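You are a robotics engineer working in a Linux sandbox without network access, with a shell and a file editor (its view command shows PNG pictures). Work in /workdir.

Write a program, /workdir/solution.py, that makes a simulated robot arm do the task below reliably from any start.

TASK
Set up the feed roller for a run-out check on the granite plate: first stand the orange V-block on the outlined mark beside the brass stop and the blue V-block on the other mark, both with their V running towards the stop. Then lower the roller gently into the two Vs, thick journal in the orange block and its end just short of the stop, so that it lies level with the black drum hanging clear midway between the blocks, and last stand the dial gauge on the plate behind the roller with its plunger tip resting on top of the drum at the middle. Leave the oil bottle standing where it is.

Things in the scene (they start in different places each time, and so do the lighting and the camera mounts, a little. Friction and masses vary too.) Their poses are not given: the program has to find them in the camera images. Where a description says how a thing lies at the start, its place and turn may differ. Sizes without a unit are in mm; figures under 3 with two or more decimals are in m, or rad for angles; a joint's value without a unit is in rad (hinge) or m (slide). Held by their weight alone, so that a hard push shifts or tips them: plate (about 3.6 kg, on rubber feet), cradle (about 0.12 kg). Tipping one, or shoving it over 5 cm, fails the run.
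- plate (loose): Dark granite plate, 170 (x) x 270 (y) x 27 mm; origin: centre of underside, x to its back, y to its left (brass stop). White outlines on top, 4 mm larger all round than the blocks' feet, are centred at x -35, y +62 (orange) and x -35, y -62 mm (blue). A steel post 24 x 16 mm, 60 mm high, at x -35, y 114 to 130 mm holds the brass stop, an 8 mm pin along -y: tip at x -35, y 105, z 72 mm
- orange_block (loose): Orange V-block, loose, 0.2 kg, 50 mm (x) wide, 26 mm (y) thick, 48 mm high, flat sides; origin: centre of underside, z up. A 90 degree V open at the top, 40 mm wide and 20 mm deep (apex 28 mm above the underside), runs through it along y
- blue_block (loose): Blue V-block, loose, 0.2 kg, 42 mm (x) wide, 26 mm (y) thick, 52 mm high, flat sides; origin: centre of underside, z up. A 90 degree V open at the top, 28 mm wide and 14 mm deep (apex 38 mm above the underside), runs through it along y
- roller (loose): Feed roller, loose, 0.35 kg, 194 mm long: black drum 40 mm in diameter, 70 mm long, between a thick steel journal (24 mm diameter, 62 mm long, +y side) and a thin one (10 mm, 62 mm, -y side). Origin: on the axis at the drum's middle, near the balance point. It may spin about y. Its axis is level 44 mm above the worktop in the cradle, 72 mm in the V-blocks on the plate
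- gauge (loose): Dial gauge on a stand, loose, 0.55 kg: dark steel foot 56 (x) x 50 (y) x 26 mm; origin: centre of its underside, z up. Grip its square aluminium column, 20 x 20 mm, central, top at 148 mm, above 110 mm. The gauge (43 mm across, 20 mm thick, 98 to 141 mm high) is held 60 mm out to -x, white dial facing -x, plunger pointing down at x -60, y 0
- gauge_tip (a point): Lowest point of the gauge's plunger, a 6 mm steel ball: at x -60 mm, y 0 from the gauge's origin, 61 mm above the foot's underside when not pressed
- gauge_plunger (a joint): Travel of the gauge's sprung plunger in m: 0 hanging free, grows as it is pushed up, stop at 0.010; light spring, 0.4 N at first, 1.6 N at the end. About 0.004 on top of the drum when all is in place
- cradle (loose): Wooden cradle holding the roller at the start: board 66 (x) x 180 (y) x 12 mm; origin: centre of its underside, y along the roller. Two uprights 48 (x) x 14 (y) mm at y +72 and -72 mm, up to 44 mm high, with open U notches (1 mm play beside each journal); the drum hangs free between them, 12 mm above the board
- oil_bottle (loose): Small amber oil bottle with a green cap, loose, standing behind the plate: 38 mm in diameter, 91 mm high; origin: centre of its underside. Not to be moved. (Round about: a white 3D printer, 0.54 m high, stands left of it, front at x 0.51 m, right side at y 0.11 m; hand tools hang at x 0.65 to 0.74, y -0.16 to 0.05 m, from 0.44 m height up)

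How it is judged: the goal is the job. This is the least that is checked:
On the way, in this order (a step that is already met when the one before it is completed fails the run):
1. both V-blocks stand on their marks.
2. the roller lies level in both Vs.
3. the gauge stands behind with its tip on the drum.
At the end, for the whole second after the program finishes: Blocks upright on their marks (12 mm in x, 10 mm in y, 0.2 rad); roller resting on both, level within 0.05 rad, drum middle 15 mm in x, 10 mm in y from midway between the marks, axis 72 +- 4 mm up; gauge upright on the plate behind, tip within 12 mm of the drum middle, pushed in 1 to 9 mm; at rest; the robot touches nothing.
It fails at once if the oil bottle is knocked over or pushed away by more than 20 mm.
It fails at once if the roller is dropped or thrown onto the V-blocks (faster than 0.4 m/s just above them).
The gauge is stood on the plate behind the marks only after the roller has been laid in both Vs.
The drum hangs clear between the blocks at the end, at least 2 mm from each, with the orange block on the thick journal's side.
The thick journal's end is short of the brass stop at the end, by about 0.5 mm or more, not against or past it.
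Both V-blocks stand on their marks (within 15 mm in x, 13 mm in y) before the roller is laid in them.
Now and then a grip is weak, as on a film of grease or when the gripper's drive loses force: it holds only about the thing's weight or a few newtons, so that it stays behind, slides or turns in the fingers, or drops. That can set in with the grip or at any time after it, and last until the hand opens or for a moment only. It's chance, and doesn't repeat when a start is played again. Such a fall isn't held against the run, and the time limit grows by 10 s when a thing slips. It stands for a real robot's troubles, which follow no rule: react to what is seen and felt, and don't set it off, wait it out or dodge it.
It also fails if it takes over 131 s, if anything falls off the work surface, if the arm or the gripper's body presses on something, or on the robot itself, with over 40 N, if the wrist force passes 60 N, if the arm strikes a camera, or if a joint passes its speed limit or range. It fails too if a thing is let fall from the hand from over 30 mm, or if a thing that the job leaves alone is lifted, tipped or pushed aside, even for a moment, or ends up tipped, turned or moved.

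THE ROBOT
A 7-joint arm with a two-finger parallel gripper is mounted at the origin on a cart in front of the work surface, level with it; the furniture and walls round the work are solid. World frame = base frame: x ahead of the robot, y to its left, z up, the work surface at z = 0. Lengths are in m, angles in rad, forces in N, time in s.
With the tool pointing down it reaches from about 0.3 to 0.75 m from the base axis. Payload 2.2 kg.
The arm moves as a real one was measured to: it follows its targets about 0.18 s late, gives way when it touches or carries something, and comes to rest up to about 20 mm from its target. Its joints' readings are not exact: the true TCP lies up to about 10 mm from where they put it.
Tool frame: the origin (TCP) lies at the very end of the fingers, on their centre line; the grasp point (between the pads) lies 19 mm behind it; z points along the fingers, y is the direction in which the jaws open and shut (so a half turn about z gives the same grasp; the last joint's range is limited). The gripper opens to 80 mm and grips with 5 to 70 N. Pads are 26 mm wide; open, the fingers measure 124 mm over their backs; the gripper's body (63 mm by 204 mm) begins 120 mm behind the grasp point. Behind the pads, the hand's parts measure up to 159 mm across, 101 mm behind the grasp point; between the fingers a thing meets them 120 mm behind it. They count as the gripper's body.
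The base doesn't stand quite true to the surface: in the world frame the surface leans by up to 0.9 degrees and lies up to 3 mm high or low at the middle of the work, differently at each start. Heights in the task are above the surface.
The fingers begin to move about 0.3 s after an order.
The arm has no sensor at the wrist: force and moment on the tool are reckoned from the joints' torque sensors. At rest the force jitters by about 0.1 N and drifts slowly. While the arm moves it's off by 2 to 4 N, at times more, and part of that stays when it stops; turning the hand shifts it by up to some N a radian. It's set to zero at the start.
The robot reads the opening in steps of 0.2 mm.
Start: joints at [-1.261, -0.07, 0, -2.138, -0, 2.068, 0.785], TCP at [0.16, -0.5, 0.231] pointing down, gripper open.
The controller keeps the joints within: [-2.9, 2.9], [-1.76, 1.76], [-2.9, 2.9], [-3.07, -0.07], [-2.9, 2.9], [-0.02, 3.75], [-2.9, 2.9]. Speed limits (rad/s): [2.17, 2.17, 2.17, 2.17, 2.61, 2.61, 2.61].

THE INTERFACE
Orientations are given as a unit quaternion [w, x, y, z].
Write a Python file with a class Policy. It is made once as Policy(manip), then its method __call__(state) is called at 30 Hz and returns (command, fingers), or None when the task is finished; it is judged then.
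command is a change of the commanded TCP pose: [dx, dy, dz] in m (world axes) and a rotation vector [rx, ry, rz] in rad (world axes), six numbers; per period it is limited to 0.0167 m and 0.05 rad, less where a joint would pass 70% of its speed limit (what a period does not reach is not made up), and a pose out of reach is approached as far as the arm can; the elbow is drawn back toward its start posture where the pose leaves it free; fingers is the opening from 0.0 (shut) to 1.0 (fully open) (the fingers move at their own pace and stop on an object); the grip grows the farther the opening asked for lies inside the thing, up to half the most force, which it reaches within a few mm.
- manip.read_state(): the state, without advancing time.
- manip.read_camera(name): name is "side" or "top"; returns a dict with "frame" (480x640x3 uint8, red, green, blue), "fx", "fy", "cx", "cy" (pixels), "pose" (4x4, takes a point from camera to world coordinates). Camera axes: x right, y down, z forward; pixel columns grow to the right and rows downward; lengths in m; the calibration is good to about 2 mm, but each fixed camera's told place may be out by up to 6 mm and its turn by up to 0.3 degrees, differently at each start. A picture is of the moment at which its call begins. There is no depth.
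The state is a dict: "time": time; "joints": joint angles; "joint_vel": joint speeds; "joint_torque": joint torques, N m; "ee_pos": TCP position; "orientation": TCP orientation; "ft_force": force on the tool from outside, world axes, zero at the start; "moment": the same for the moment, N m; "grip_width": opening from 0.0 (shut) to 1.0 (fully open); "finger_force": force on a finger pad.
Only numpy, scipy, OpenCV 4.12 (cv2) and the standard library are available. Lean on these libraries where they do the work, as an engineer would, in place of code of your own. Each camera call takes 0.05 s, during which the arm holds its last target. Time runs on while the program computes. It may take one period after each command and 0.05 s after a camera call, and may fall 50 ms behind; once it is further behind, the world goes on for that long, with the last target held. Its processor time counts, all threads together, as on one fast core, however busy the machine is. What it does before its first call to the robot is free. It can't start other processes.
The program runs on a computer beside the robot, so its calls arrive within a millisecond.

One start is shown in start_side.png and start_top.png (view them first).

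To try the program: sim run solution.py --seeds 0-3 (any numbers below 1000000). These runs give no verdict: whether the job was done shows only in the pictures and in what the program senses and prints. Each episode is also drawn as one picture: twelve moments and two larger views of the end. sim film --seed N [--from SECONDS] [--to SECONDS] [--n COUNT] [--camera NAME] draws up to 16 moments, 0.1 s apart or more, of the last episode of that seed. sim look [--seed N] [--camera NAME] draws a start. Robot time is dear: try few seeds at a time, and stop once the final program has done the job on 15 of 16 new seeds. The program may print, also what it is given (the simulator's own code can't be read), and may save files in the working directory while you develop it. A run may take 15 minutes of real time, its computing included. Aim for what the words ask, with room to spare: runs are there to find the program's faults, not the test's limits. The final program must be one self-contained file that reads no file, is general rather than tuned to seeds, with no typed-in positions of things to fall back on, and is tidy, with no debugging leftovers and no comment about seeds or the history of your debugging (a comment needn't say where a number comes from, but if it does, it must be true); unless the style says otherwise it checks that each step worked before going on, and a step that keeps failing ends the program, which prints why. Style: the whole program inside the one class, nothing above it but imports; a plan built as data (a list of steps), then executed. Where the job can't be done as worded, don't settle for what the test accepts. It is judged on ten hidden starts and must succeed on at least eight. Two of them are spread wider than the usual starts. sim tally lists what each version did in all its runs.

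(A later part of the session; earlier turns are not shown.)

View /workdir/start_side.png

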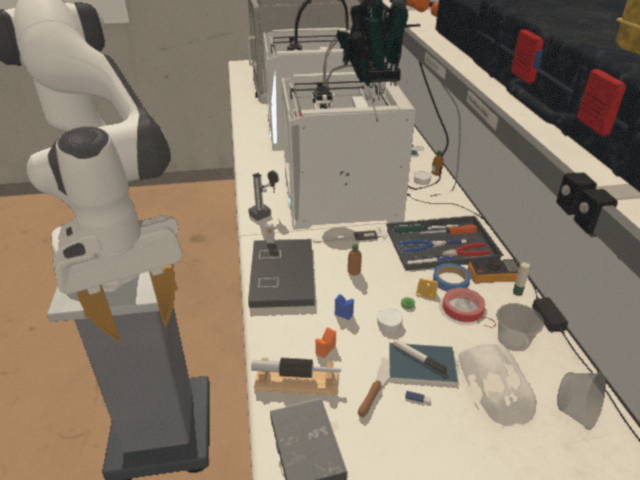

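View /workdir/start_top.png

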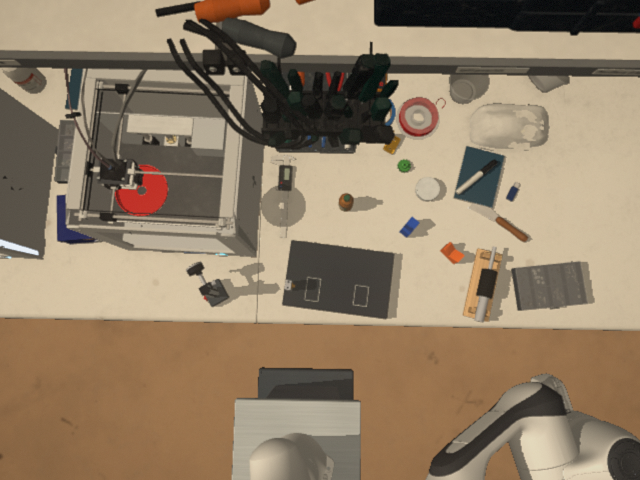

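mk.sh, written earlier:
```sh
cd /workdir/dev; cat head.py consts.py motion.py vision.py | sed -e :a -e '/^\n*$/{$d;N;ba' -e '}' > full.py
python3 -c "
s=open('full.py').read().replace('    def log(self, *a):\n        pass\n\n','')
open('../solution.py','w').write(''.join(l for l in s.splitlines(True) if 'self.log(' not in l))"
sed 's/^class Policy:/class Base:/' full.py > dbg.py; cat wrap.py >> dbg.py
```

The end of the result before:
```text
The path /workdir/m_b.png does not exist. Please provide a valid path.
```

```bash
cd /workdir && cat dev/ends.py; sim tally | tail -30
```

View /workdir/pics/film_72_213.png

```text
import cv2,sys,numpy as np
o=[]
for f in sys.argv[1:]:
    im=cv2.imread(f);t=im[675:,:600];s=im[675:,600:]
    def at(a,box,w,h):
        x0,y0,x1,y1=box;r=a[y0:y1,x0:x1].astype(int);m=(r[...,0]>1.6*r[...,2]+10)&(r[...,0]>1.3*r[...,1]);ys,xs=np.nonzero(m);return np.median(xs)+x0,np.median(ys)+y0
    x,y=at(t,(270,250,380,310),0,0);a=cv2.getRectSubPix(t,(120,90),(x-22,y-10))
    x,y=at(s,(220,220,320,300),0,0);b=cv2.getRectSubPix(s,(80,90),(x+10,y-22))
    c=cv2.resize(np.hstack([a,b]),None,fx=4.6,fy=4.6,interpolation=cv2.INTER_CUBIC);cv2.putText(c,f[-7:-4],(5,25),0,.8,(0,0,255),2);o.append(c)
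cv2.imwrite('m.png',np.vstack([np.hstack(o[i:i+2]) for i in range(0,len(o),2)]))
version 1, dev/probe1.py: 1 runs, on seeds 0; peak wrist force 1 N, highest fall 0 mm, largest shift of a thing to be left alone 0 mm
version 2, dev/grab.py: 25 runs, on seeds 0-23,109; peak wrist force 0 N, highest fall 0 mm, largest shift of a thing to be left alone 0 mm
version 3, dev/dbg.py: 1 runs, on seeds 1; peak wrist force 6 N, highest fall 0 mm, largest shift of a thing to be left alone 3 mm
version 4, dev/dbg.py: 3 runs, on seeds 1-3; peak wrist force 11 N, highest fall 5 mm, largest shift of a thing to be left alone 10 mm
version 5, dev/dbg.py: 4 runs, on seeds 2-5; peak wrist force 8 N, highest fall 0 mm, largest shift of a thing to be left alone 0 mm
version 6, dev/inj.py: 1 runs, on seeds 4; peak wrist force 5 N, highest fall 41 mm, largest shift of a thing to be left alone 0 mm
version 7, dev/inj.py: 1 runs, on seeds 2; peak wrist force 10 N, highest fall 9 mm, largest shift of a thing to be left alone 51 mm
version 8, dev/inj.py: 1 runs, on seeds 6; peak wrist force 6 N, highest fall 12 mm, largest shift of a thing to be left alone 0 mm
version 9, dev/inj.py: 1 runs, on seeds 7; peak wrist force 8 N, highest fall 41 mm, largest shift of a thing to be left alone 0 mm
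version 10, solution.py: 16 runs, on seeds 100-115; peak wrist force 13 N, highest fall 0 mm, largest shift of a thing to be left alone 2 mm
version 11, dev/dbg.py: 2 runs, on seeds 109-110; peak wrist force 8 N, highest fall 0 mm, largest shift of a thing to be left alone 0 mm
version 12, solution.py as it stands: 16 runs, on seeds 200-215; peak wrist force 15 N, highest fall 0 mm, largest shift of a thing to be left alone 4 mm
```

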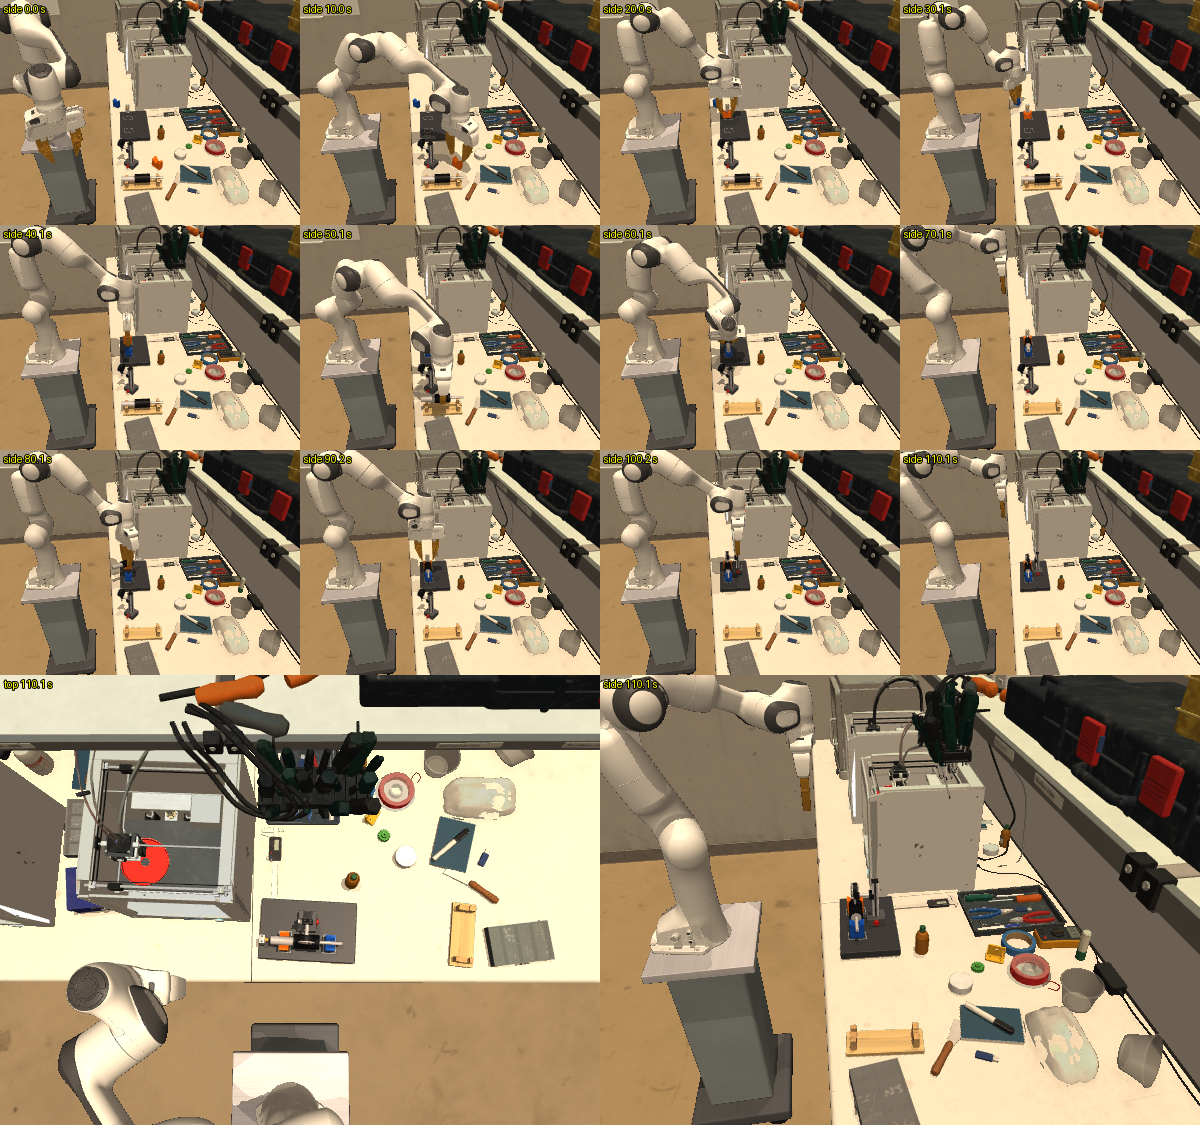

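```bash
cd /workdir && sim film --seed 213 --from 61 --to 94 --n 16 --camera top; sim film --help | head -20; grep -n "def " solution.py
```

```text
picture: /workdir/pics/part_0_213.png
usage: sim film [-h] [--seed SEED] [--from START] [--to STOP] [--n N]
                [--camera CAMERA]

options:
  -h, --help       show this help message and exit
  --seed SEED
  --from START
  --to STOP
  --n N
  --camera CAMERA
65:    def __init__(self, manip):
92:    def __call__(self, state):
104:    def execute(self):
128:    def all_found(self):
132:    def uninspected(self):
135:    def offset(self, name):
142:    def describe(self, name):
146:    def misplaced(self, name):
152:    def goal(self, name):
156:        def on_plate(other):
170:    def survey(self):
193:    def note_start(self):
199:    def transfer(self, name):
211:    def in_the_way(self, other, name):
219:    def relocate(self, name, goal):
242:    def abandon(self):
252:    def stops(self, name):
264:    def pick(self, name, move):
295:    def place(self, name, move):
321:    def check_hold(self):
343:    def let_go(self, name, opening):
361:    def nearby(self, name, views):
370:    def remember(self, name, views, pose, quality):
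376:    def find(self, name, views):
390:    def look_around(self):
410:    def photos(self):
413:    def sight_fingers(self, views, reaches):
420:    def refresh(self):
430:    def stance(self, pose):
440:    def pose_of(self, stance):
444:    def jacobian(frames):
449:    def solve(self, stance, joints=None):
462:    def reachable(self, stance):
468:    def arm_clear(self, stances, room):
483:    def skin(parts, spacing):
493:    def hand_skin(self, width):
497:    def relief(self, without, margins, extra=()):
515:    def headroom(self, heights, points):
521:    def under_tools(self, points, room=0.012):
527:    def above(self, name, pose):
531:    def grasps(self, name):
533:        def grasp(centre, yaw, lean, beyond):
552:    def choose_move(self, name, source, goal):
560:        def risk(maps, thing, grasp, width, spares):
608:    def berths(self, load):
615:    def route(self, start, end, berths, width, load, in_hand):
657:    def tool(self):
660:    def grip_width(self):
663:    def steer(self, stance, gain):
679:    def feel_grip(self):
689:    def pause(self, seconds, gain=2.0):
693:    def course(self, stances, speed, spin):
701:        def at(u):
712:    def glide(self, *stances):
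719:    def rise(self, height):
721:        def up(z):
731:    def legs(self, end, width):
735:        def path(a, b, tiers):
747:    def travel(self, stance):
757:    def settle(self, stance, within):
769:    def lower(self, stance, speed, limit):
780:    def fingers_done(self):
793:    def frame(x=0.0, y=0.0, z=0.0, rx=0.0, ry=0.0, rz=0.0):
801:    def apply(pose, points):
805:    def gap(a, b):
810:    def shifted(self, pose, step):
818:    def solid(corners_mm, paint=None):
824:    def box(self, xs, ys, zs, paint=None):
827:    def rod(self, axis, ends, radius, centre=(0, 0), paint=None):
833:    def v_block(self, half, height, depth, paint):
838:    def build_shapes(self):
878:    def hand_parts(self, width):
889:    def arm_frames(self, joints):
904:    def to_bench(self, cal):
908:    def camera_pose(self, view, cal):
911:    def tool_pose(self, joints, cal):
914:    def project(self, view, points, cal=None):
919:    def rays(self, view, pixels):
928:    def sample(image, pixels):
932:    def photo(self, name):
951:    def cue(view, paint):
966:    def scenery(self, view, without):
978:    def first_hits(self, view, pixels, items):
992:    def outline(self, view, parts, pose, others):
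1030:    def find_edges(self, view, pixels, normals, paints, reach):
1052:    def fit(self, name, views, guess, spread, reaches=(4, 2.5, 2), learn=False, axes=np.eye(3)):
1066:        def unpack(p):
1070:        def misses(p):
1103:    def edge_field(image, floor, signed):
1109:    def sweep(self, name, views, spot, rests, turns, span):
1143:    def blobs(self, name, view, count):
1161:    def rests(self, name, spot):
1175:    def search(self, name, views, rest=None):
1200:    def try_tilted(self, name, views, pose, quality):
```

View /workdir/pics/part_0_213.png

```bash
cd /workdir && sed -n 1,428p solution.py
```

```bash
cd /workdir && sed -n 925,1220p solution.py; cat dev/mk.sh; ls data | head -50
```

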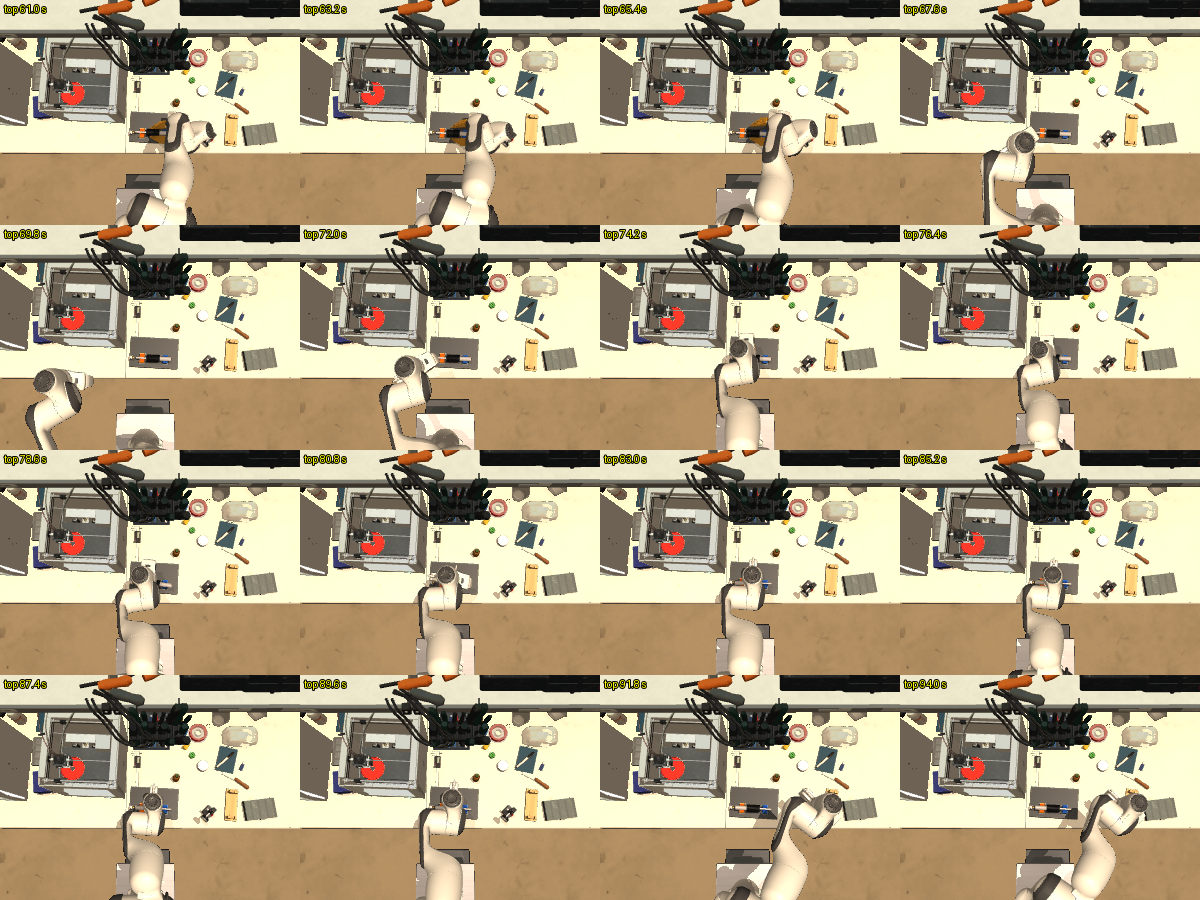

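```text
from collections import deque
from itertools import chain, combinations, product

import cv2
import numpy as np
from scipy.linalg import block_diag
from scipy.ndimage import maximum_filter1d, uniform_filter1d
from scipy.optimize import approx_fprime
from scipy.spatial import ConvexHull
from scipy.spatial.distance import cdist
from scipy.spatial.transform import Rotation


class Policy:
    """Sets up a feed roller for a run-out check: two V-blocks, the roller, then the dial gauge.

    Things and fingers are located by fitting their outlines to both cameras; the same fits
    calibrate the cameras, the bench and the joint readings against one another. The job is a
    list of steps, each with a check. Actions are generators that yield one command per period.
    Lengths are in m, except in the shape definitions, which are in mm.
    """

    class Setback(Exception):
        """An action could not be completed; the message says why."""

    PERIOD = 1 / 30
    LAG = 7                                    # periods by which the arm trails its target
    MOST_TRIM = np.array([0.08] * 3 + [0.3] * 3)
    JOINT_PACE = np.array([1.1] * 4 + [1.3] * 3)   # rad/s, well below the controller's cap
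    OPENING = 0.08
    ARM = [(0, 0.333, 0), (0, 0, -1), (0, 0.316, 1), (0.0825, 0, 1), (-0.0825, 0.384, -1),
           (0, 0, 1), (0.088, 0, 1)]           # modified Denavit-Hartenberg a, d, sin(alpha)
    JOINT_RANGE = np.array([[-2.9, -1.76, -2.9, -3.07, -2.9, -0.02, -2.9],
                            [2.9, 1.76, 2.9, -0.07, 2.9, 3.75, 2.9]])

    BENCH = (0.30, 0.84), (-0.66, 0.46)        # x and y range that is searched
    BENCH_FRONT = 0.42                         # loads are kept behind this, away from the edge
    PRINTER = 0.51, 0.11, 0.54                 # its front, right side and height
    HANGING_TOOLS = (0.65, -0.16, 0.44), (0.74, 0.05, 1.0)
    MAP_CORNER, MAP_CELL, MAP_SHAPE = np.array([-0.1, -0.8]), 0.002, (500, 700)
    PLATE_TOP, CRADLE_AXIS = 0.027, 0.044

    # Where each thing belongs on the plate, and how far off (x, y, z, turn) it may be.
    GOAL = {"orange": (-0.035, 0.062, 0.027), "blue": (-0.035, -0.062, 0.027),
            "roller": (-0.035, 0.0, 0.072), "gauge": (0.025, 0.0, 0.027)}
    TOLERANCE = {"orange": (0.008, 0.007, 0.003, 0.16), "blue": (0.008, 0.007, 0.003, 0.16),
                 "roller": (0.008, 0.0055, 0.004, 0.06), "gauge": (0.007, 0.007, 0.003, 0.15)}
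    MOST_ATTEMPTS, MOST_SETBACKS = 8, 4        # for one step, and in a row
    TIME_LIMIT, SLIP_BONUS, MOVE_TIME = 131.0, 10.0, 15.0

    FIRM_GRIP = 25.0                           # N; a sound grip gives 35
    EMPTY = 0.008                              # closing this much further means the thing is gone
    GOOD_FIT = 0.45                            # least share of an outline that must match
    SURE_FIT = {"orange": 0.68, "blue": 0.68, "roller": 0.55, "gauge": 0.47}   # to trust a resting pose
    STANDING = (0.01, 0.01, 0.0003, 0.003, 0.003, 0.2)    # pose uncertainty of a thing at rest
    LEANING = (0.01, 0.01, 0.01, 0.2, 0.2, 0.2)
    BLOB = {"plate": (0.17, 0.027), "orange": (0.035, 0.04), "blue": (0.035, 0.04),
            "roller": (0.045, 0.05), "gauge": (0.05, 0.04), "bottle": (0.035, 0.06)}  # size, height

    # Stances (x, y, z, lean about x, lean about y, yaw) of the tool.
    SHOW_FINGERS = [(0.47, -0.38, 0.21, -0.31, -0.39, -0.68), (0.50, -0.05, 0.21, 0.0, -0.5, 0.0)]
    HUBS = [(0.40, -0.08, 0.15), (0.46, -0.30, 0.15)]      # open space, for a detour
    STAND_CLEAR = {"left": (0.33, 0.30, 0.24, 0, 0, 0.0), "right": (0.20, -0.50, 0.26, 0, 0, -1.2)}

    def __init__(self, manip):
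        cv2.setNumThreads(1)
        self.flange = self.frame(z=0.3123, rz=-0.785)
        self.down = self.frame(rx=np.pi)
        self.build_shapes()
        self.manip = manip
        self.cal = np.zeros(22)                # see the calibration section
        doubt = np.r_[([0.0035] * 3 + [0.0025] * 3) * 2, 0.002, 0.008, 0.008, [0.007] * 7]
        self.cal_info = np.diag(doubt ** -2.0)
        self.white, self.pose, self.seen_in, self.home = {}, {}, {}, {}
        self.glimpsed = set()                  # things last seen with the arm partly in the way
        self.slipped, self.was_firm, self.deadline = False, True, self.TIME_LIMIT
        self.held = self.in_hand = self.held_width = None
        self.state = self.sent = self.target = self.posture = None
        self.trail, self.forces = deque(maxlen=self.LAG + 1), deque(maxlen=8)
        self.trim, self.opening = np.zeros(6), self.OPENING

        self.plan = [
            {"title": "survey the bench", "do": self.survey, "check": self.all_found, "on": ()},
            {"title": "stand the orange block", "do": self.transfer, "check": self.misplaced, "on": ("orange",)},
            {"title": "stand the blue block", "do": self.transfer, "check": self.misplaced, "on": ("blue",)},
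            {"title": "lay the roller in the Vs", "do": self.transfer, "check": self.misplaced, "on": ("roller",)},
            {"title": "stand the gauge", "do": self.transfer, "check": self.misplaced, "on": ("gauge",)},
            {"title": "inspect the set-up", "do": self.look_around, "check": self.uninspected, "on": ()},
        ]
        self.program = self.execute()

    def __call__(self, state):
        self.state = state
        self.forces.append(state["ft_force"])
        if self.sent is None:
            self.posture = np.array(state["joints"])
            self.sent = self.arm_frames(self.posture)[-1]
            self.target = self.stance(self.tool())
        command = next(self.program, None)
        return None if command is None else (command, self.opening / self.OPENING)

    # ------------------------------------------------------------------ the plan

    def execute(self):
        """Always work on the first step whose check fails, so that undone work is redone."""
        attempts, setbacks = [0] * len(self.plan), []
        while True:
            faults = ((i, step["check"](*step["on"])) for i, step in enumerate(self.plan))
            index, fault = next(((i, f) for i, f in faults if f), (None, None))
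            if index is None:
                print("Done: " + "; ".join(map(self.describe, self.GOAL)) + ".")
                return
            step, reason = self.plan[index], setbacks[-1] if setbacks else fault
            stuck = attempts[index] == self.MOST_ATTEMPTS or len(setbacks) == self.MOST_SETBACKS
            if stuck or self.state["time"] > self.deadline - self.MOVE_TIME:
                print(f"Stopping, as {'it keeps failing' if stuck else 'time is short'}. "
                      f"Still to {step['title']}: {reason}.")
                return
            if attempts[index]:
                print(f"{self.state['time']:.0f} s: going on to {step['title']}: {reason}.")
            attempts[index] += 1
            try:
                yield from step["do"](*step["on"])
                setbacks.clear()
            except self.Setback as setback:
                setbacks.append(setback)

    def all_found(self):
        missing = [name for name in ("plate", *self.GOAL) if name not in self.seen_in]
        return missing and "not seen: " + ", ".join(missing)

    def uninspected(self):
        return self.glimpsed and "not yet seen clearly"

    def offset(self, name):
        """How far a thing was last seen from its goal: x, y, z and the angle of its turn or tilt."""
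        local = np.linalg.inv(self.goal(name)) @ self.pose[name]
        along = abs(local[1, 1]) if name in ("orange", "blue") else local[1, 1]
        aligned = along if name == "roller" else min(along, local[2, 2])
        return np.r_[local[:3, 3], np.arccos(np.clip(aligned, -1, 1))]

    def describe(self, name):
        offset = self.offset(name)
        return "{} off by {:.1f}, {:.1f}, {:.1f} mm and {:.2f} rad".format(name, *offset[:3] * 1000, offset[3])

    def misplaced(self, name):
        """What is wrong with where a thing was last seen, if anything."""
        if name not in self.pose:
            return f"{name} out of sight"
        return np.any(np.abs(self.offset(name)) > self.TOLERANCE[name]) and self.describe(name)

    def goal(self, name):
        """Where a thing belongs. The roller follows the Vs, and the gauge follows the drum."""
        plate, goal = self.pose["plate"], self.frame(*self.GOAL[name])

        def on_plate(other):
            return self.apply(np.linalg.inv(plate), self.pose[other][:3, 3])

        if name == "roller" and not (self.misplaced("orange") or self.misplaced("blue")):
            thick, thin = on_plate("orange"), on_plate("blue")
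            x, y, _ = (thick + thin) / 2
            goal = self.frame(x, np.clip(y / 2, -0.003, 0.001), goal[2, 3],
                              rz=np.arctan2(thin[0] - thick[0], thick[1] - thin[1]))
        if name == "gauge" and not self.misplaced("roller"):
            goal[:2, 3] += (on_plate("roller") - self.GOAL["roller"])[:2]
        return plate @ goal

    # ------------------------------------------------------------------- actions

    def survey(self):
        """Find everything, and calibrate by showing the fingers to both cameras."""
        if self.seen_in:
            yield from self.travel(self.STAND_CLEAR["right"])
        views = self.photos()
        for name in ("plate", "roller", "orange", "blue", "bottle", "gauge"):
            rest = self.frame(z=self.CRADLE_AXIS if name == "roller" else 0)
            pose, quality = self.search(name, views, rest)
            if quality > (0.3 if name == "bottle" else self.GOOD_FIT):
                reaches = (8, 4, 2) if name == "plate" else (3, 2)
                self.pose[name], _ = self.fit(name, views, lambda _: pose, self.STANDING, reaches,
                                              learn=name != "bottle")
                self.seen_in[name] = views
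                self.note_start()
        for stance in self.SHOW_FINGERS:
            yield from self.glide(stance)
            yield from self.pause(0.5, 0.6)
            if not self.sight_fingers(self.photos(), (8, 4, 2, 2)):
                self.seen_in.pop("plate", None)
                raise self.Setback("the fingers are not seen in the cameras")
        self.refresh()
        self.note_start()

    def note_start(self):
        """Remember where things began; the cradle stands under the roller."""
        if "roller" in self.pose:
            self.pose["cradle"] = self.frame(z=-self.CRADLE_AXIS) @ self.pose["roller"]
        self.home = dict(self.pose)

    def transfer(self, name):
        """Take a thing to its goal. A doubtful scene is looked at first, and whatever should come
        later but lies in the way is first taken back to its start."""
        if name in self.glimpsed or any(other not in self.pose for other in self.GOAL):
            yield from self.look_around()
            return
        order, first = list(self.GOAL), name
        for later in ("roller", "gauge"):
            if order.index(later) > order.index(first) and any(self.in_the_way(later, n) for n in (name, first)):
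                first = later
        yield from self.relocate(first, self.goal(name) if first == name else self.home[first])

    def in_the_way(self, other, name):
        """Whether other has left its start and now lies close to a thing or to that thing's goal."""
        if np.linalg.norm((self.pose[other] - self.home[other])[:3, 3]) < 0.02:
            return False
        points = self.apply(self.pose[other], self.thing_skin[other])[:, :2]
        return any(cdist(points, self.apply(pose, self.thing_skin[name])[:, :2]).min() < 0.02
                   for pose in (self.pose[name], self.goal(name)))

    def relocate(self, name, goal):
        """Move a thing to a goal or, if no single grip will do, to a stop from which one does."""
        move = self.choose_move(name, self.pose[name], goal)
        if move is None:
            for stop in self.stops(name):
                move = self.choose_move(name, self.pose[name], stop)
                if move and self.choose_move(name, stop, goal):
                    break
            else:
                raise self.Setback(f"there is no room to move the {name}")
        before = self.pose[name]
        try:
            yield from self.pick(name, move)
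            yield from self.place(name, move)
        except self.Setback:
            if self.held:
                yield from self.abandon()
            yield from self.let_go(name, move["open"])
            if name in self.pose and np.all(np.abs(self.gap(self.pose[name], before)) < [0.004] * 3 + [0.1] * 3):
                self.glimpsed.discard(name)
            raise
        yield from self.let_go(name, move["release"])

    def abandon(self):
        """Give up a carry: if the thing is still in the fingers, set it down where it is."""
        name, self.held = self.held, None
        del self.pose[name]
        if self.grip_width() < self.held_width - self.EMPTY:
            self.deadline += self.SLIP_BONUS
        else:
            lowest = self.apply(self.tool() @ self.in_hand, self.thing_skin[name])[:, 2].min()
            yield from self.lower(self.target - (0, 0, lowest + 0.002, 0, 0, 0), 0.04, 6)

    def stops(self, name):
        """Free places, on the back of the plate or where a block stood, to set a thing down for a regrip."""
        if name == "roller":
            return [self.home[name]]
        ways = [np.eye(4)] if name == "gauge" else [np.eye(4), self.frame(y=0.025, z=0.013, rx=np.pi / 2)]
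        spots = [self.pose["plate"] @ self.frame(0.04, y, self.PLATE_TOP) for y in (-0.07, 0.03)]
        spots += [self.frame(*self.home[block][:2, 3]) for block in ("orange", "blue")]
        heights, = self.relief(name, [0.008])
        poses = [spot @ self.frame(rz=k * np.pi / 2) @ way for way, spot, k in product(ways, spots, range(4))]
        return [pose for pose in poses
                if self.headroom(heights, self.apply(pose, self.thing_skin[name])).min() > -0.002]

    def pick(self, name, move):
        """Grip a thing and lift it a little; if it slips, put it straight back."""
        self.opening = move["open"]
        yield from self.travel(self.stance(self.pose[name] @ move["pick"]))
        yield from self.pause(0.3)
        self.sight_fingers([self.photo("side")], (3, 2))
        self.refresh()
        grasp = self.stance(self.pose[name] @ move["pick"])
        if not (yield from self.settle(np.r_[grasp[:2], self.target[2], grasp[3:]], 0.002)):
            raise self.Setback(f"the hand does not come to rest above the {name}")
        if (yield from self.lower(grasp, 0.09, 10)) or not (yield from self.settle(grasp, 0.0015)):
            raise self.Setback(f"the fingers met something on the way down to the {name}")
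        self.opening = 0.0
        yield from self.fingers_done()
        width = self.grip_width()
        if not -0.007 < width - move["width"] < 0.002:
            raise self.Setback(f"the fingers closed to {width * 1000:.0f} mm on the {name}")
        if self.state["finger_force"] < self.FIRM_GRIP:
            raise self.Setback(f"the grip on the {name} is weak")
        # The jaws centre and square the thing; any other error of the tool stays in the grip.
        error = self.gap(np.linalg.inv(self.tool()) @ self.pose[name] @ move["pick"], np.eye(4))
        self.in_hand = self.frame(*error * (1, 0, 1, 0, 1, 0)) @ np.linalg.inv(move["place"])
        self.held, self.held_width, self.slipped, self.was_firm = name, width, False, True
        yield from self.rise(grasp[2] + 0.02)
        yield from self.pause(0.2)
        if self.slipped:
            self.held = None
            yield from self.lower(grasp, 0.05, 5)
            raise self.Setback(f"the {name} slipped as it was lifted")
        self.check_hold()

    def place(self, name, move):
        """Carry the held thing over its goal and lower it until it is felt to land. Whenever it
        slips, see how it now sits in the fingers and aim again."""
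        goal = move["goal"]
        for _ in range(8):
            stance = self.stance(goal @ np.linalg.inv(self.in_hand))
            if np.linalg.norm((stance - self.target)[:2]) > 0.012 or np.abs(stance - self.target)[3:].max() > 0.15:
                yield from self.travel(stance)
            yield from self.pause(0.2)
            if self.check_hold():
                continue
            yield from self.settle(np.r_[stance[:2], self.target[2], stance[3:]], 0.002)
            near = stance + (0, 0, 0.007, 0, 0, 0)
            if self.slipped:
                continue
            if (yield from self.lower(near, 0.08, 7)):
                yield from self.pause(0.4, 0)
                break
            yield from self.settle(near, 0.0015)
            if not self.slipped:
                break
        else:
            raise self.Setback(f"the {name} keeps slipping")
        self.pose[name], self.held = goal, None
        yield from self.lower(stance - (0, 0, 0.012, 0, 0, 0), 0.02, 5)

    def check_hold(self):
        """See how the thing sits in the fingers. True if it has slipped or shifted."""
        views, slipped = self.photos()[::-1], self.slipped
        self.held_width, self.slipped = self.grip_width(), False
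        tool = self.tool_pose(views[0]["joints"], self.cal)
        down = tool[2, :3] * (-1, 0, -1)
        fits = []
        for turn, slide in product((None, 0, 0.35, -0.35, 0.7, -0.7), (0, 0.009)):
            about_pads = self.frame(*slide * down + (0, 0, -0.012), ry=turn or 0) @ self.frame(z=0.012)
            guess = tool @ about_pads @ self.in_hand
            spread = np.r_[0.001 + 0.005 * np.abs(down), 0.01, 0.01 if turn is None else 0.15, 0.01]
            pose, quality = self.fit(self.held, views, lambda _: guess, spread, axes=tool[:3, :3])
            fits.append((quality - (0 if turn is None else 0.08 + 0.05 * abs(turn)) - 3 * slide, pose))
            if quality > 0.7 and not slipped:
                break
        quality, pose = max(fits, key=lambda item: item[0])
        change = self.gap(np.linalg.inv(tool) @ pose, self.in_hand) * (1, 0, 1, 0, 1, 0)
        shifted = quality > self.GOOD_FIT and (np.linalg.norm(change[:3]) > 0.005 or abs(change[4]) > 0.15)
        if shifted or slipped and quality > self.GOOD_FIT:
            self.in_hand = self.shifted(self.in_hand, change)
        return shifted or slipped

    def let_go(self, name, opening):
        """Open, rise clear, and look whether the thing stands where it is believed to."""
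        self.opening = opening
        yield from self.fingers_done()
        clear = self.above(name, self.pose[name]) if name in self.pose else 0.19
        hand = self.apply(self.tool(), self.hand_skin(opening))
        while clear > self.target[2]:
            up = np.array([0, 0, clear - self.target[2], 0, 0, 0])
            if not self.under_tools(hand + up[:3], 0.008) and self.arm_clear([self.target + up], 0.008):
                break
            clear -= 0.005
        yield from self.rise(clear)
        yield from self.pause(0.2)
        self.glimpsed.add(name)
        if name in self.pose:
            views = self.photos()
            self.remember(name, views, *self.nearby(name, views))

    def nearby(self, name, views):
        """Look for a thing close to where it is believed to rest: (pose, share of outline matched)."""
        fits = []
        for k, (x, y) in enumerate([(0, 0), (0.009, 0), (-0.009, 0), (0, 0.012), (0, -0.012)]):
            guess = self.shifted(self.pose[name], (x, y, 0, 0, 0, 0))
            pose, quality = self.fit(name, views, lambda _: guess, self.STANDING)
            fits.append((quality + 0.04 * (k == 0), pose, quality))
        return max(fits, key=lambda item: item[0])[1:]

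    def remember(self, name, views, pose, quality):
        """Keep a sighting if it is good; otherwise the thing counts as lost."""
        self.pose.pop(name, None)
        if quality > self.SURE_FIT[name]:
            self.pose[name], self.seen_in[name] = pose, views

    def find(self, name, views):
        """Locate a thing in clear views: where it is believed to be, or else anywhere."""
        pose, quality = self.nearby(name, views) if name in self.pose else (None, 0.0)
        # Under a roller that lies true a block is mostly hidden, but it must be upright.
        if name in ("orange", "blue") and quality > self.GOOD_FIT and not self.misplaced("roller"):
            self.pose[name], self.seen_in[name] = pose, views
            return
        doubt, lead = (0.15, 0.06) if name == "roller" else (0.05, 0.1)
        if quality < self.SURE_FIT[name] + doubt:
            elsewhere = self.search(name, views)
            if elsewhere[1] > quality + lead or quality <= self.SURE_FIT[name] < elsewhere[1]:
                pose, quality = elsewhere
        self.remember(name, views, pose, quality)

    def look_around(self):
        """Stand clear on one side, and if need be on the other, and find every thing afresh."""
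        wanted = list(self.GOAL)[::-1]
        for side in ("left", "right") if self.target[1] < 0.08 else ("right", "left"):
            yield from self.travel(self.STAND_CLEAR[side])
            yield from self.pause(0.2)
            views = self.photos()
            for name in sorted(wanted, key=lambda n: n in self.pose):
                if name in self.pose and side == "left" and self.pose[name][1, 3] > 0.1:
                    if name not in self.glimpsed:
                        wanted.remove(name)
                    continue
                self.find(name, views)
                if name in self.pose:
                    wanted.remove(name)
            if not wanted:
                self.glimpsed.clear()
                return
        raise self.Setback("not found: " + ", ".join(wanted))

    def photos(self):
        return [self.photo("top"), self.photo("side")]

    def sight_fingers(self, views, reaches):
        """Update the calibration from the fingers' outline; True if they were recognised."""
        before = self.tool()
        _, quality = self.fit("hand", views, lambda cal: self.tool_pose(views[-1]["joints"], cal),
                              [0.0005] * 3 + [0.0015] * 3, reaches, learn=True)
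        return quality > self.GOOD_FIT

    def refresh(self):
        """Fit the things again to the pictures they were last seen in, with the newest calibration."""
        for name, pose in list(self.pose.items()):
            if name in self.seen_in:
                fitted, quality = self.fit(name, self.seen_in[name], lambda _: pose, self.STANDING, (3, 2))
                if quality > self.GOOD_FIT:
                    self.pose[name] = fitted

    # ------------------------------------------------------------------ planning
```

```text
    # -------------------------------------------------------------------- vision

    @staticmethod
    def sample(image, pixels):
        return cv2.remap(image, pixels.astype(np.float32), None, cv2.INTER_LINEAR,
                         borderMode=cv2.BORDER_REPLICATE)

    def photo(self, name):
        """A picture, scaled so that the bench is white, with the arm's state at that moment."""
        state = self.manip.read_state()
        shot = self.manip.read_camera(name)
        view = {"name": name, "pose": np.array(shot["pose"]), "cues": {},
                "slot": slice(0, 6) if name == "top" else slice(6, 12),
                "focal": np.array([shot["fx"], shot["fy"]]),
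                "centre": np.array([shot["cx"], shot["cy"]]),
                "joints": np.array(state["joints"]), "width": state["grip_width"] * self.OPENING}
        image = shot["frame"].astype(np.float32)
        if name not in self.white:
            spots = np.moveaxis(np.mgrid[0.38:0.7:0.01, -0.5:0.1:0.01, 0:1], 0, -1)[:, :, 0]
            colours = self.sample(image, self.project(view, spots)).reshape(-1, 3)
            light = colours.sum(1)
            self.white[name] = np.median(colours[light >= np.percentile(light, 55)], axis=0)
        view["image"] = image / self.white[name]
        return view

    @staticmethod
    def cue(view, paint):
        """A map that is high on things of the given paint."""
        if paint not in view["cues"]:
            r, g, b = cv2.split(cv2.GaussianBlur(view["image"], (3, 3), 0.6))
            total = r + g + b + 0.15
            view["cues"][paint] = {
                "dark": lambda: -0.6 * np.log(total / 3),
                "orange": lambda: 5 * np.maximum(r - 1.35 * g + 0.1 * b, 0) / total,
                "blue": lambda: 3 * np.maximum(b - r, 0) / total,
                "amber": lambda: 6 * np.maximum(g - b - np.maximum(r - 1.6 * g, 0), 0) / total,
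                "brown": lambda: 3 * np.maximum(r - b, 0) / total,
                "green": lambda: 8 * np.maximum(g - np.maximum(r, b), 0) / total,
            }[paint]()
        return view["cues"][paint]

    def scenery(self, view, without):
        """Everything that may hide a thing in a view, as (pose, part)."""
        frames = [self.to_bench(self.cal) @ f for f in self.arm_frames(view["joints"] + self.cal[15:22])]
        items = [(frames[i], part) for i, part in self.links.items()]
        if without != "hand":
            items += [(frames[-1], part) for part in self.hand_parts(view["width"])]
        for name, pose in self.pose.items():
            if name != without:
                pose = frames[-1] @ self.in_hand if name == self.held else pose
                items += [(pose, part) for part in self.shape[name]]
        return items

    def first_hits(self, view, pixels, items):
        """For each pixel, the index of the nearest item on its ray and the depth (inf: none)."""
        origin, directions = self.rays(view, pixels)
        normals = [part["planes"][:, :3] @ pose[:3, :3].T for pose, part in items]
        outside = np.concatenate([n @ (origin - pose[:3, 3]) + part["planes"][:, 3]
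                                  for n, (pose, part) in zip(normals, items)])
        starts = np.cumsum([0] + [len(n) for n in normals[:-1]])
        slope = directions @ np.vstack(normals).T + 1e-12
        depth = -outside / slope
        enter = np.maximum.reduceat(np.where(slope < 0, depth, 0), starts, axis=1)
        leave = np.minimum.reduceat(np.where(slope > 0, depth, np.inf), starts, axis=1)
        enter[enter >= leave] = np.inf
        return enter.argmin(1), enter.min(1)

    def outline(self, view, parts, pose, others):
        """Visible outline of the painted parts: own-frame points, image normals, paints."""
        points, normals, paints = [], [], []
        for part in parts:
            if part["paint"] in (None, "amber_root"):
                continue
            pixels = self.project(view, self.apply(pose, part["corners"]))
            ring = cv2.convexHull(pixels.astype(np.float32), returnPoints=False)[:, 0]
            sides = pixels[np.roll(ring, -1)] - pixels[ring]
            lengths = np.linalg.norm(sides, axis=1) + 1e-9
            ends = np.cumsum(lengths)
            along = np.arange(0.7, ends[-1], max(1.5, ends[-1] / 120))
            k = np.searchsorted(ends, along)
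            share = 1 - (ends[k] - along)[:, None] / lengths[k, None]
            corners = part["corners"]
            points.append(corners[ring[k]] * (1 - share) + corners[np.roll(ring, -1)[k]] * share)
            normals.append(sides[k, ::-1] * (1, -1) / lengths[k, None])
            paints += [part["paint"]] * len(k)
        points, normals, paints = np.vstack(points), np.vstack(normals), np.array(paints)
        placed = self.apply(pose, points)
        pixels = self.project(view, placed)
        camera = self.camera_pose(view, self.cal)
        depth = (placed - camera[:3, 3]) @ camera[:3, 2]
        items = [(pose, part) for part in parts] + others
        painted = np.array([str(part["paint"]).split("_")[0] for _, part in items])
        inner, inner_depth = self.first_hits(view, pixels - 0.8 * normals, items)
        outer, outer_depth = self.first_hits(view, pixels + 1.8 * normals, items)
        # Drop points that are hidden or lie against a like part; dark on dark may show either way round.
        own = (inner < len(parts)) & (painted[inner] == paints) & np.isfinite(inner_depth)
        behind = np.where(np.isfinite(outer_depth), painted[outer], "")
        adjoining = np.isfinite(outer_depth) & (outer < len(parts)) & (outer_depth < depth + 0.04)
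        merged = np.where(np.isin(paints, ("dark", "steel")), adjoining, behind == paints)
        merged &= ~((paints == "dark") & (behind == "steel"))
        covered = (outer_depth < depth - 0.005) & ((outer >= len(parts)) | (behind == "None"))
        paints = np.where((behind == "dark") & (paints == "dark"), "faint", paints)
        keep = own & ~merged & ~covered & np.all((pixels > 8) & (pixels < (632, 472)), axis=1)
        return points[keep], normals[keep], paints[keep], pixels[keep]

    def find_edges(self, view, pixels, normals, paints, reach):
        """The best edge along each outline point's normal, to a fraction of a pixel, and whether one is there."""
        steps = np.arange(-reach - 2, reach + 2.1, 0.5)
        track = pixels[:, None] + steps[None, :, None] * normals[:, None]
        colour = self.sample(view["image"], track)
        contrast = np.zeros(track.shape[:2])
        contrast[:, 1:-1] = np.linalg.norm(colour[:, 2:] - colour[:, :-2], axis=2)
        drop = np.zeros_like(contrast)
        for paint in np.unique(paints):
            either_way = paint in ("steel", "faint")
            level = self.sample(self.cue(view, "dark" if either_way else paint), track[paints == paint])
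            fall = level[:, 1:-7] - level[:, 7:-1]
            drop[paints == paint, 4:-4] = np.abs(fall) + 0.05 if either_way else fall
        score = np.sqrt(contrast) * np.maximum(drop, 0) * np.exp(-0.4 * (steps / reach) ** 2)
        rows, best = np.arange(len(pixels))[:, None], np.clip(score.argmax(1), 4, len(steps) - 5)[:, None]
        near = best + np.arange(-2, 3)
        peak = np.take_along_axis(near, contrast[rows, near].argmax(1)[:, None], 1) + np.arange(-2, 3)
        weight = np.maximum(contrast[rows, peak] - 0.5 * contrast[rows, peak[:, 2:3]], 1e-9)
        offset = (weight * steps[peak]).sum(1) / weight.sum(1)
        found = (drop[rows, best][:, 0] > 0.08) & (contrast[rows, peak[:, 2:3]][:, 0] > 0.05)
        return pixels + offset[:, None] * normals, found

    def fit(self, name, views, guess, spread, reaches=(4, 2.5, 2), learn=False, axes=np.eye(3)):
        """Fit a thing's outline to the pictures; returns its pose and the share of outline matched.

        guess maps a calibration to the expected pose, and spread gives that pose's uncertainty
        along the given axes. With learn, a good fit also updates the calibration, Kalman fashion.
        """
        parts = self.hand_parts(views[0]["width"]) if name == "hand" else self.shape[name]
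        others = [self.scenery(view, name) for view in views]
        start, count = self.cal, len(self.cal) if learn else 0
        # Each view also gets a small free shift and outline swelling, which soak up systematic error.
        blur = np.tile([0.15, 0.15, 0.3] if learn else [0.3, 0.3, 0.3], len(views))
        prior = block_diag(self.cal_info[:count, :count], np.diag(np.r_[spread, blur] ** -2.0))
        params = np.zeros(len(prior))

        def unpack(p):
            cal = start + p[:count] if learn else start
            return cal, self.shifted(guess(cal), (p[count:count + 6].reshape(2, 3) @ axes.T).ravel())

        def misses(p):
            cal, pose = unpack(p)
            slack = p[count + 6:].reshape(-1, 3)
            return np.concatenate([
                ((self.project(views[i], self.apply(pose, pts), cal) + slack[i, :2] - edges) * nrm).sum(1)
                + slack[i, 2] for i, pts, nrm, edges in matches])

        for reach in reaches:
            self.cal, pose = unpack(params)
            matches, total = [], 0
            for i, view in enumerate(views):
                points, normals, paints, pixels = self.outline(view, parts, pose, others[i])
                if len(points) >= 8:
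                    edges, found = self.find_edges(view, pixels, normals, paints, reach)
                    matches.append((i, points[found], normals[found], edges[found]))
                    total += np.sum(found | (paints != "faint"))
            self.cal = start
            if sum(len(m[1]) for m in matches) < 15:
                return pose, 0.0
            miss, slope = misses(params), approx_fprime(params, misses, 1e-5)
            step = np.zeros_like(params)
            for scale in np.geomspace(reach, 0.5, 7):
                weight = 1 / (1 + ((miss + slope @ step) / scale) ** 2) ** 2 / 0.5 ** 2
                info = prior + slope.T @ (weight[:, None] * slope)
                step = -np.linalg.solve(info, prior @ params + slope.T @ (weight * miss))
            params = params + step
        quality = np.sum(np.abs(miss + slope @ step) < 0.7) / total
        cal, pose = unpack(params)
        if learn and quality > self.GOOD_FIT:
            self.cal, self.cal_info = cal, np.linalg.inv(np.linalg.inv(info)[:count, :count])
        return pose, quality

    @staticmethod
    def edge_field(image, floor, signed):
        """Gradient directions of a map, fading out where it is flat. Unsigned, the angle is
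        doubled, so that light-to-dark and dark-to-light edges look alike."""
        size, angle = cv2.cartToPolar(cv2.Sobel(image, cv2.CV_32F, 1, 0), cv2.Sobel(image, cv2.CV_32F, 0, 1))
        return cv2.merge(cv2.polarToCart(size / (size + floor), angle if signed else 2 * angle))

    def sweep(self, name, views, spot, rests, turns, span):
        """Template search around a spot over the ways of resting and turning: [(score, pose)]."""
        paint = self.shape[name][0]["paint"]
        parts = [part["corners"] for part in self.shape[name] if part["paint"] == paint]
        cuts = np.cumsum([len(c) for c in parts])[:-1]
        shifts = np.mgrid[-span:span:0.0025, -span:span:0.0025, 0:1].reshape(3, -1).T
        results = []
        for rest in rests:
            poses = [self.frame(*spot, rz=turn) @ rest for turn in turns]
            scores = np.zeros((len(poses), len(shifts)))
            signed = not (name == "gauge" and rest[2, 3] >= self.PLATE_TOP)
            for view in views:
                if (paint, signed) not in view["cues"]:
                    view["cues"][paint, signed] = self.edge_field(self.cue(view, paint), 0.5, signed)
                field = view["cues"][paint, signed]
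                moves = self.project(view, poses[0][:3, 3] + shifts) - self.project(view, poses[0][:3, 3])
                pad = int(np.abs(moves).max()) + 2
                outlines = self.project(view, np.array([self.apply(p, np.vstack(parts)) for p in poses]))
                for k, pixels in enumerate(outlines):
                    low = np.floor(pixels.min(0)).astype(int) - 3
                    w, h = np.ceil(pixels.max(0)).astype(int) + 4 - low
                    x, y = low - pad
                    if min(x, y) < 0 or x + w + 2 * pad > 640 or y + h + 2 * pad > 480:
                        continue
                    mask = np.zeros((h, w), np.uint8)
                    for piece in np.split(pixels - low, cuts):
                        cv2.fillConvexPoly(mask, cv2.convexHull((piece * 16).astype(np.int32)), 255, shift=4)
                    template = self.edge_field(cv2.GaussianBlur(mask.astype(np.float32), (3, 3), 0), 200, signed)
                    match = cv2.matchTemplate(field[y:y + h + 2 * pad, x:x + w + 2 * pad], template, cv2.TM_CCORR)
                    scores[k] += self.sample(match, moves[None] + pad)[0] / np.linalg.norm(template, axis=2).sum()
            results += [(row.max() / len(views), self.frame(*shifts[row.argmax()]) @ pose)
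                        for row, pose in zip(scores, poses)]
        return results

    def blobs(self, name, view, count):
        """Places on the bench where the top view shows most of the thing's paint."""
        size, height = self.BLOB[name]
        (x0, x1), (y0, y1), cell = *self.BENCH, 0.004
        grid = np.moveaxis(np.mgrid[x0:x1:cell, y0:y1:cell, height:height + 1], 0, -1)[:, :, 0]
        level = self.sample(self.cue(view, self.shape[name][0]["paint"]), self.project(view, grid))
        if "plate" in self.pose and self.shape[name][0]["paint"] == "dark":
            local = self.apply(np.linalg.inv(self.pose["plate"]), grid)
            on_plate = np.all(np.abs(local[..., :2]) < (0.09, 0.14), axis=2)
            level[on_plate] -= np.median(level[on_plate])
        sigma = size / cell / 3
        level = cv2.GaussianBlur(level, (0, 0), sigma) - cv2.GaussianBlur(level, (0, 0), 2.5 * sigma)
        level[(grid[..., 0] > self.PRINTER[0] - 0.02) & (grid[..., 1] > self.PRINTER[1] - 0.02)] = 0
        if name != "bottle":
            level[np.linalg.norm(grid, axis=2) > 0.78] = 0
        peaks = (level == cv2.dilate(level, np.ones((9, 9), np.uint8))) & (level > 0.25 * level.max())
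        return grid[peaks][np.argsort(-level[peaks])[:count], :2]

    def rests(self, name, spot):
        """The ways a thing can come to rest at a spot, on the bench or on the plate."""
        x, y, _ = np.abs(self.apply(np.linalg.inv(self.pose["plate"]), np.r_[spot, 0]))
        inside = min(0.085 - x, 0.135 - y)
        floors = [0.0] * int(inside < 0.02) + [self.PLATE_TOP] * int(inside > -0.02)
        if name == "roller":
            return [self.frame(z=floor + axis) for floor in floors for axis in (0.020, self.CRADLE_AXIS)]
        ways = [np.eye(4)]
        if name != "gauge":
            half, _, height = self.shape[name][1]["corners"].max(0)
            ways += [self.frame(y=height / 2, z=0.013, rx=np.pi / 2), self.frame(x=-height / 2, z=half, ry=np.pi / 2),
                     self.frame(z=height, rx=np.pi)]
        return [self.frame(z=floor) @ way for floor in floors for way in ways]

    def search(self, name, views, rest=None):
        """Find a thing anywhere on the bench, resting as given or else in any way.
        Returns its pose and the share of its outline that matched."""
        coarse = views[:1] if name == "plate" else views
        turns = {"plate": np.arange(-0.8, 0.8, 0.05), "bottle": [0.0],
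                 "roller": np.arange(15) * np.pi / 15}.get(name, np.arange(30) * np.pi / 15)
        found = []
        for spot in self.blobs(name, views[0], 7 if name in ("roller", "gauge", "bottle") else 3):
            rests = self.rests(name, spot) if rest is None else [rest]
            found += self.sweep(name, coarse, spot, rests, turns, 0.07 if name in ("gauge", "plate") else 0.025)
        found.sort(key=lambda item: -item[0])
        tried, results = [], []
        for score, pose in found:
            if len(tried) == (8 if rest is None else 3) or score < 0.6 * found[0][0]:
                break
            if all(np.linalg.norm(self.gap(pose, t) / (0.02, 0.02, 0.01, 0.5, 0.5, 0.5)) > 1 for t in tried):
                tried.append(pose)
                for option in [pose] + [self.shifted(pose, (0, 0, 0, 0, 0, np.pi))] * (name == "roller"):
                    fitted, quality = self.fit(name, coarse, lambda _: option, self.STANDING)
                    results.append((quality + 0.5 * score + 0.04 * fitted[2, 2], fitted, quality))
        if not results:
            return None, 0.0
        _, pose, quality = max(results, key=lambda item: item[0])
        return (pose, quality) if rest is not None else self.try_tilted(name, views, pose, quality)

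    def try_tilted(self, name, views, pose, quality):
        """A fallen thing may lean on another: take a tilted or raised pose if it fits clearly better."""
        if quality > 0.85 or name == "gauge":
            return pose, quality
        sight = self.camera_pose(views[0], self.cal)[:3, 3] - pose[:3, 3]
        if name == "roller":
            flips = (pose, self.shifted(pose, (0, 0, 0, 0, 0, np.pi)))
            tilts = [(p, a * p[:3, 0]) for p in flips for a in (0, 0.3, -0.3, 0.6, -0.6)]
        else:
            tilts = [(pose, a * pose[:3, k]) for k in range(3) if abs(pose[2, k]) < 0.5 for a in (0.4, -0.4)]
        fits = [(quality + 0.06, pose, quality)]
        for (start, tilt), lift in product(tilts, (-0.012, 0, 0.012)):
            guess = self.shifted(start, np.r_[lift * sight / sight[2], tilt])
            fitted, matched = self.fit(name, views, lambda _: guess, self.LEANING, (5, 3, 2))
            fits.append((matched, fitted, matched))
        return max(fits, key=lambda item: item[0])[1:]
cd /workdir/dev; cat head.py consts.py motion.py vision.py | sed -e :a -e '/^\n*$/{$d;N;ba' -e '}' > full.py
python3 -c "
s=open('full.py').read().replace('    def log(self, *a):\n        pass\n\n','')
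open('../solution.py','w').write(''.join(l for l in s.splitlines(True) if 'self.log(' not in l))"
sed 's/^class Policy:/class Base:/' full.py > dbg.py; cat wrap.py >> dbg.py
p1.pkl
r3118634.pkl
r3255983.pkl
r3316307.pkl
r3345703.pkl
r3370448.pkl
r3459249.pkl
r3545856.pkl
r3693692.pkl
r3723582.pkl
rA.pkl
rB.pkl
rC.pkl
start_3255983.pkl
starts.pkl
worlds.pkl
```

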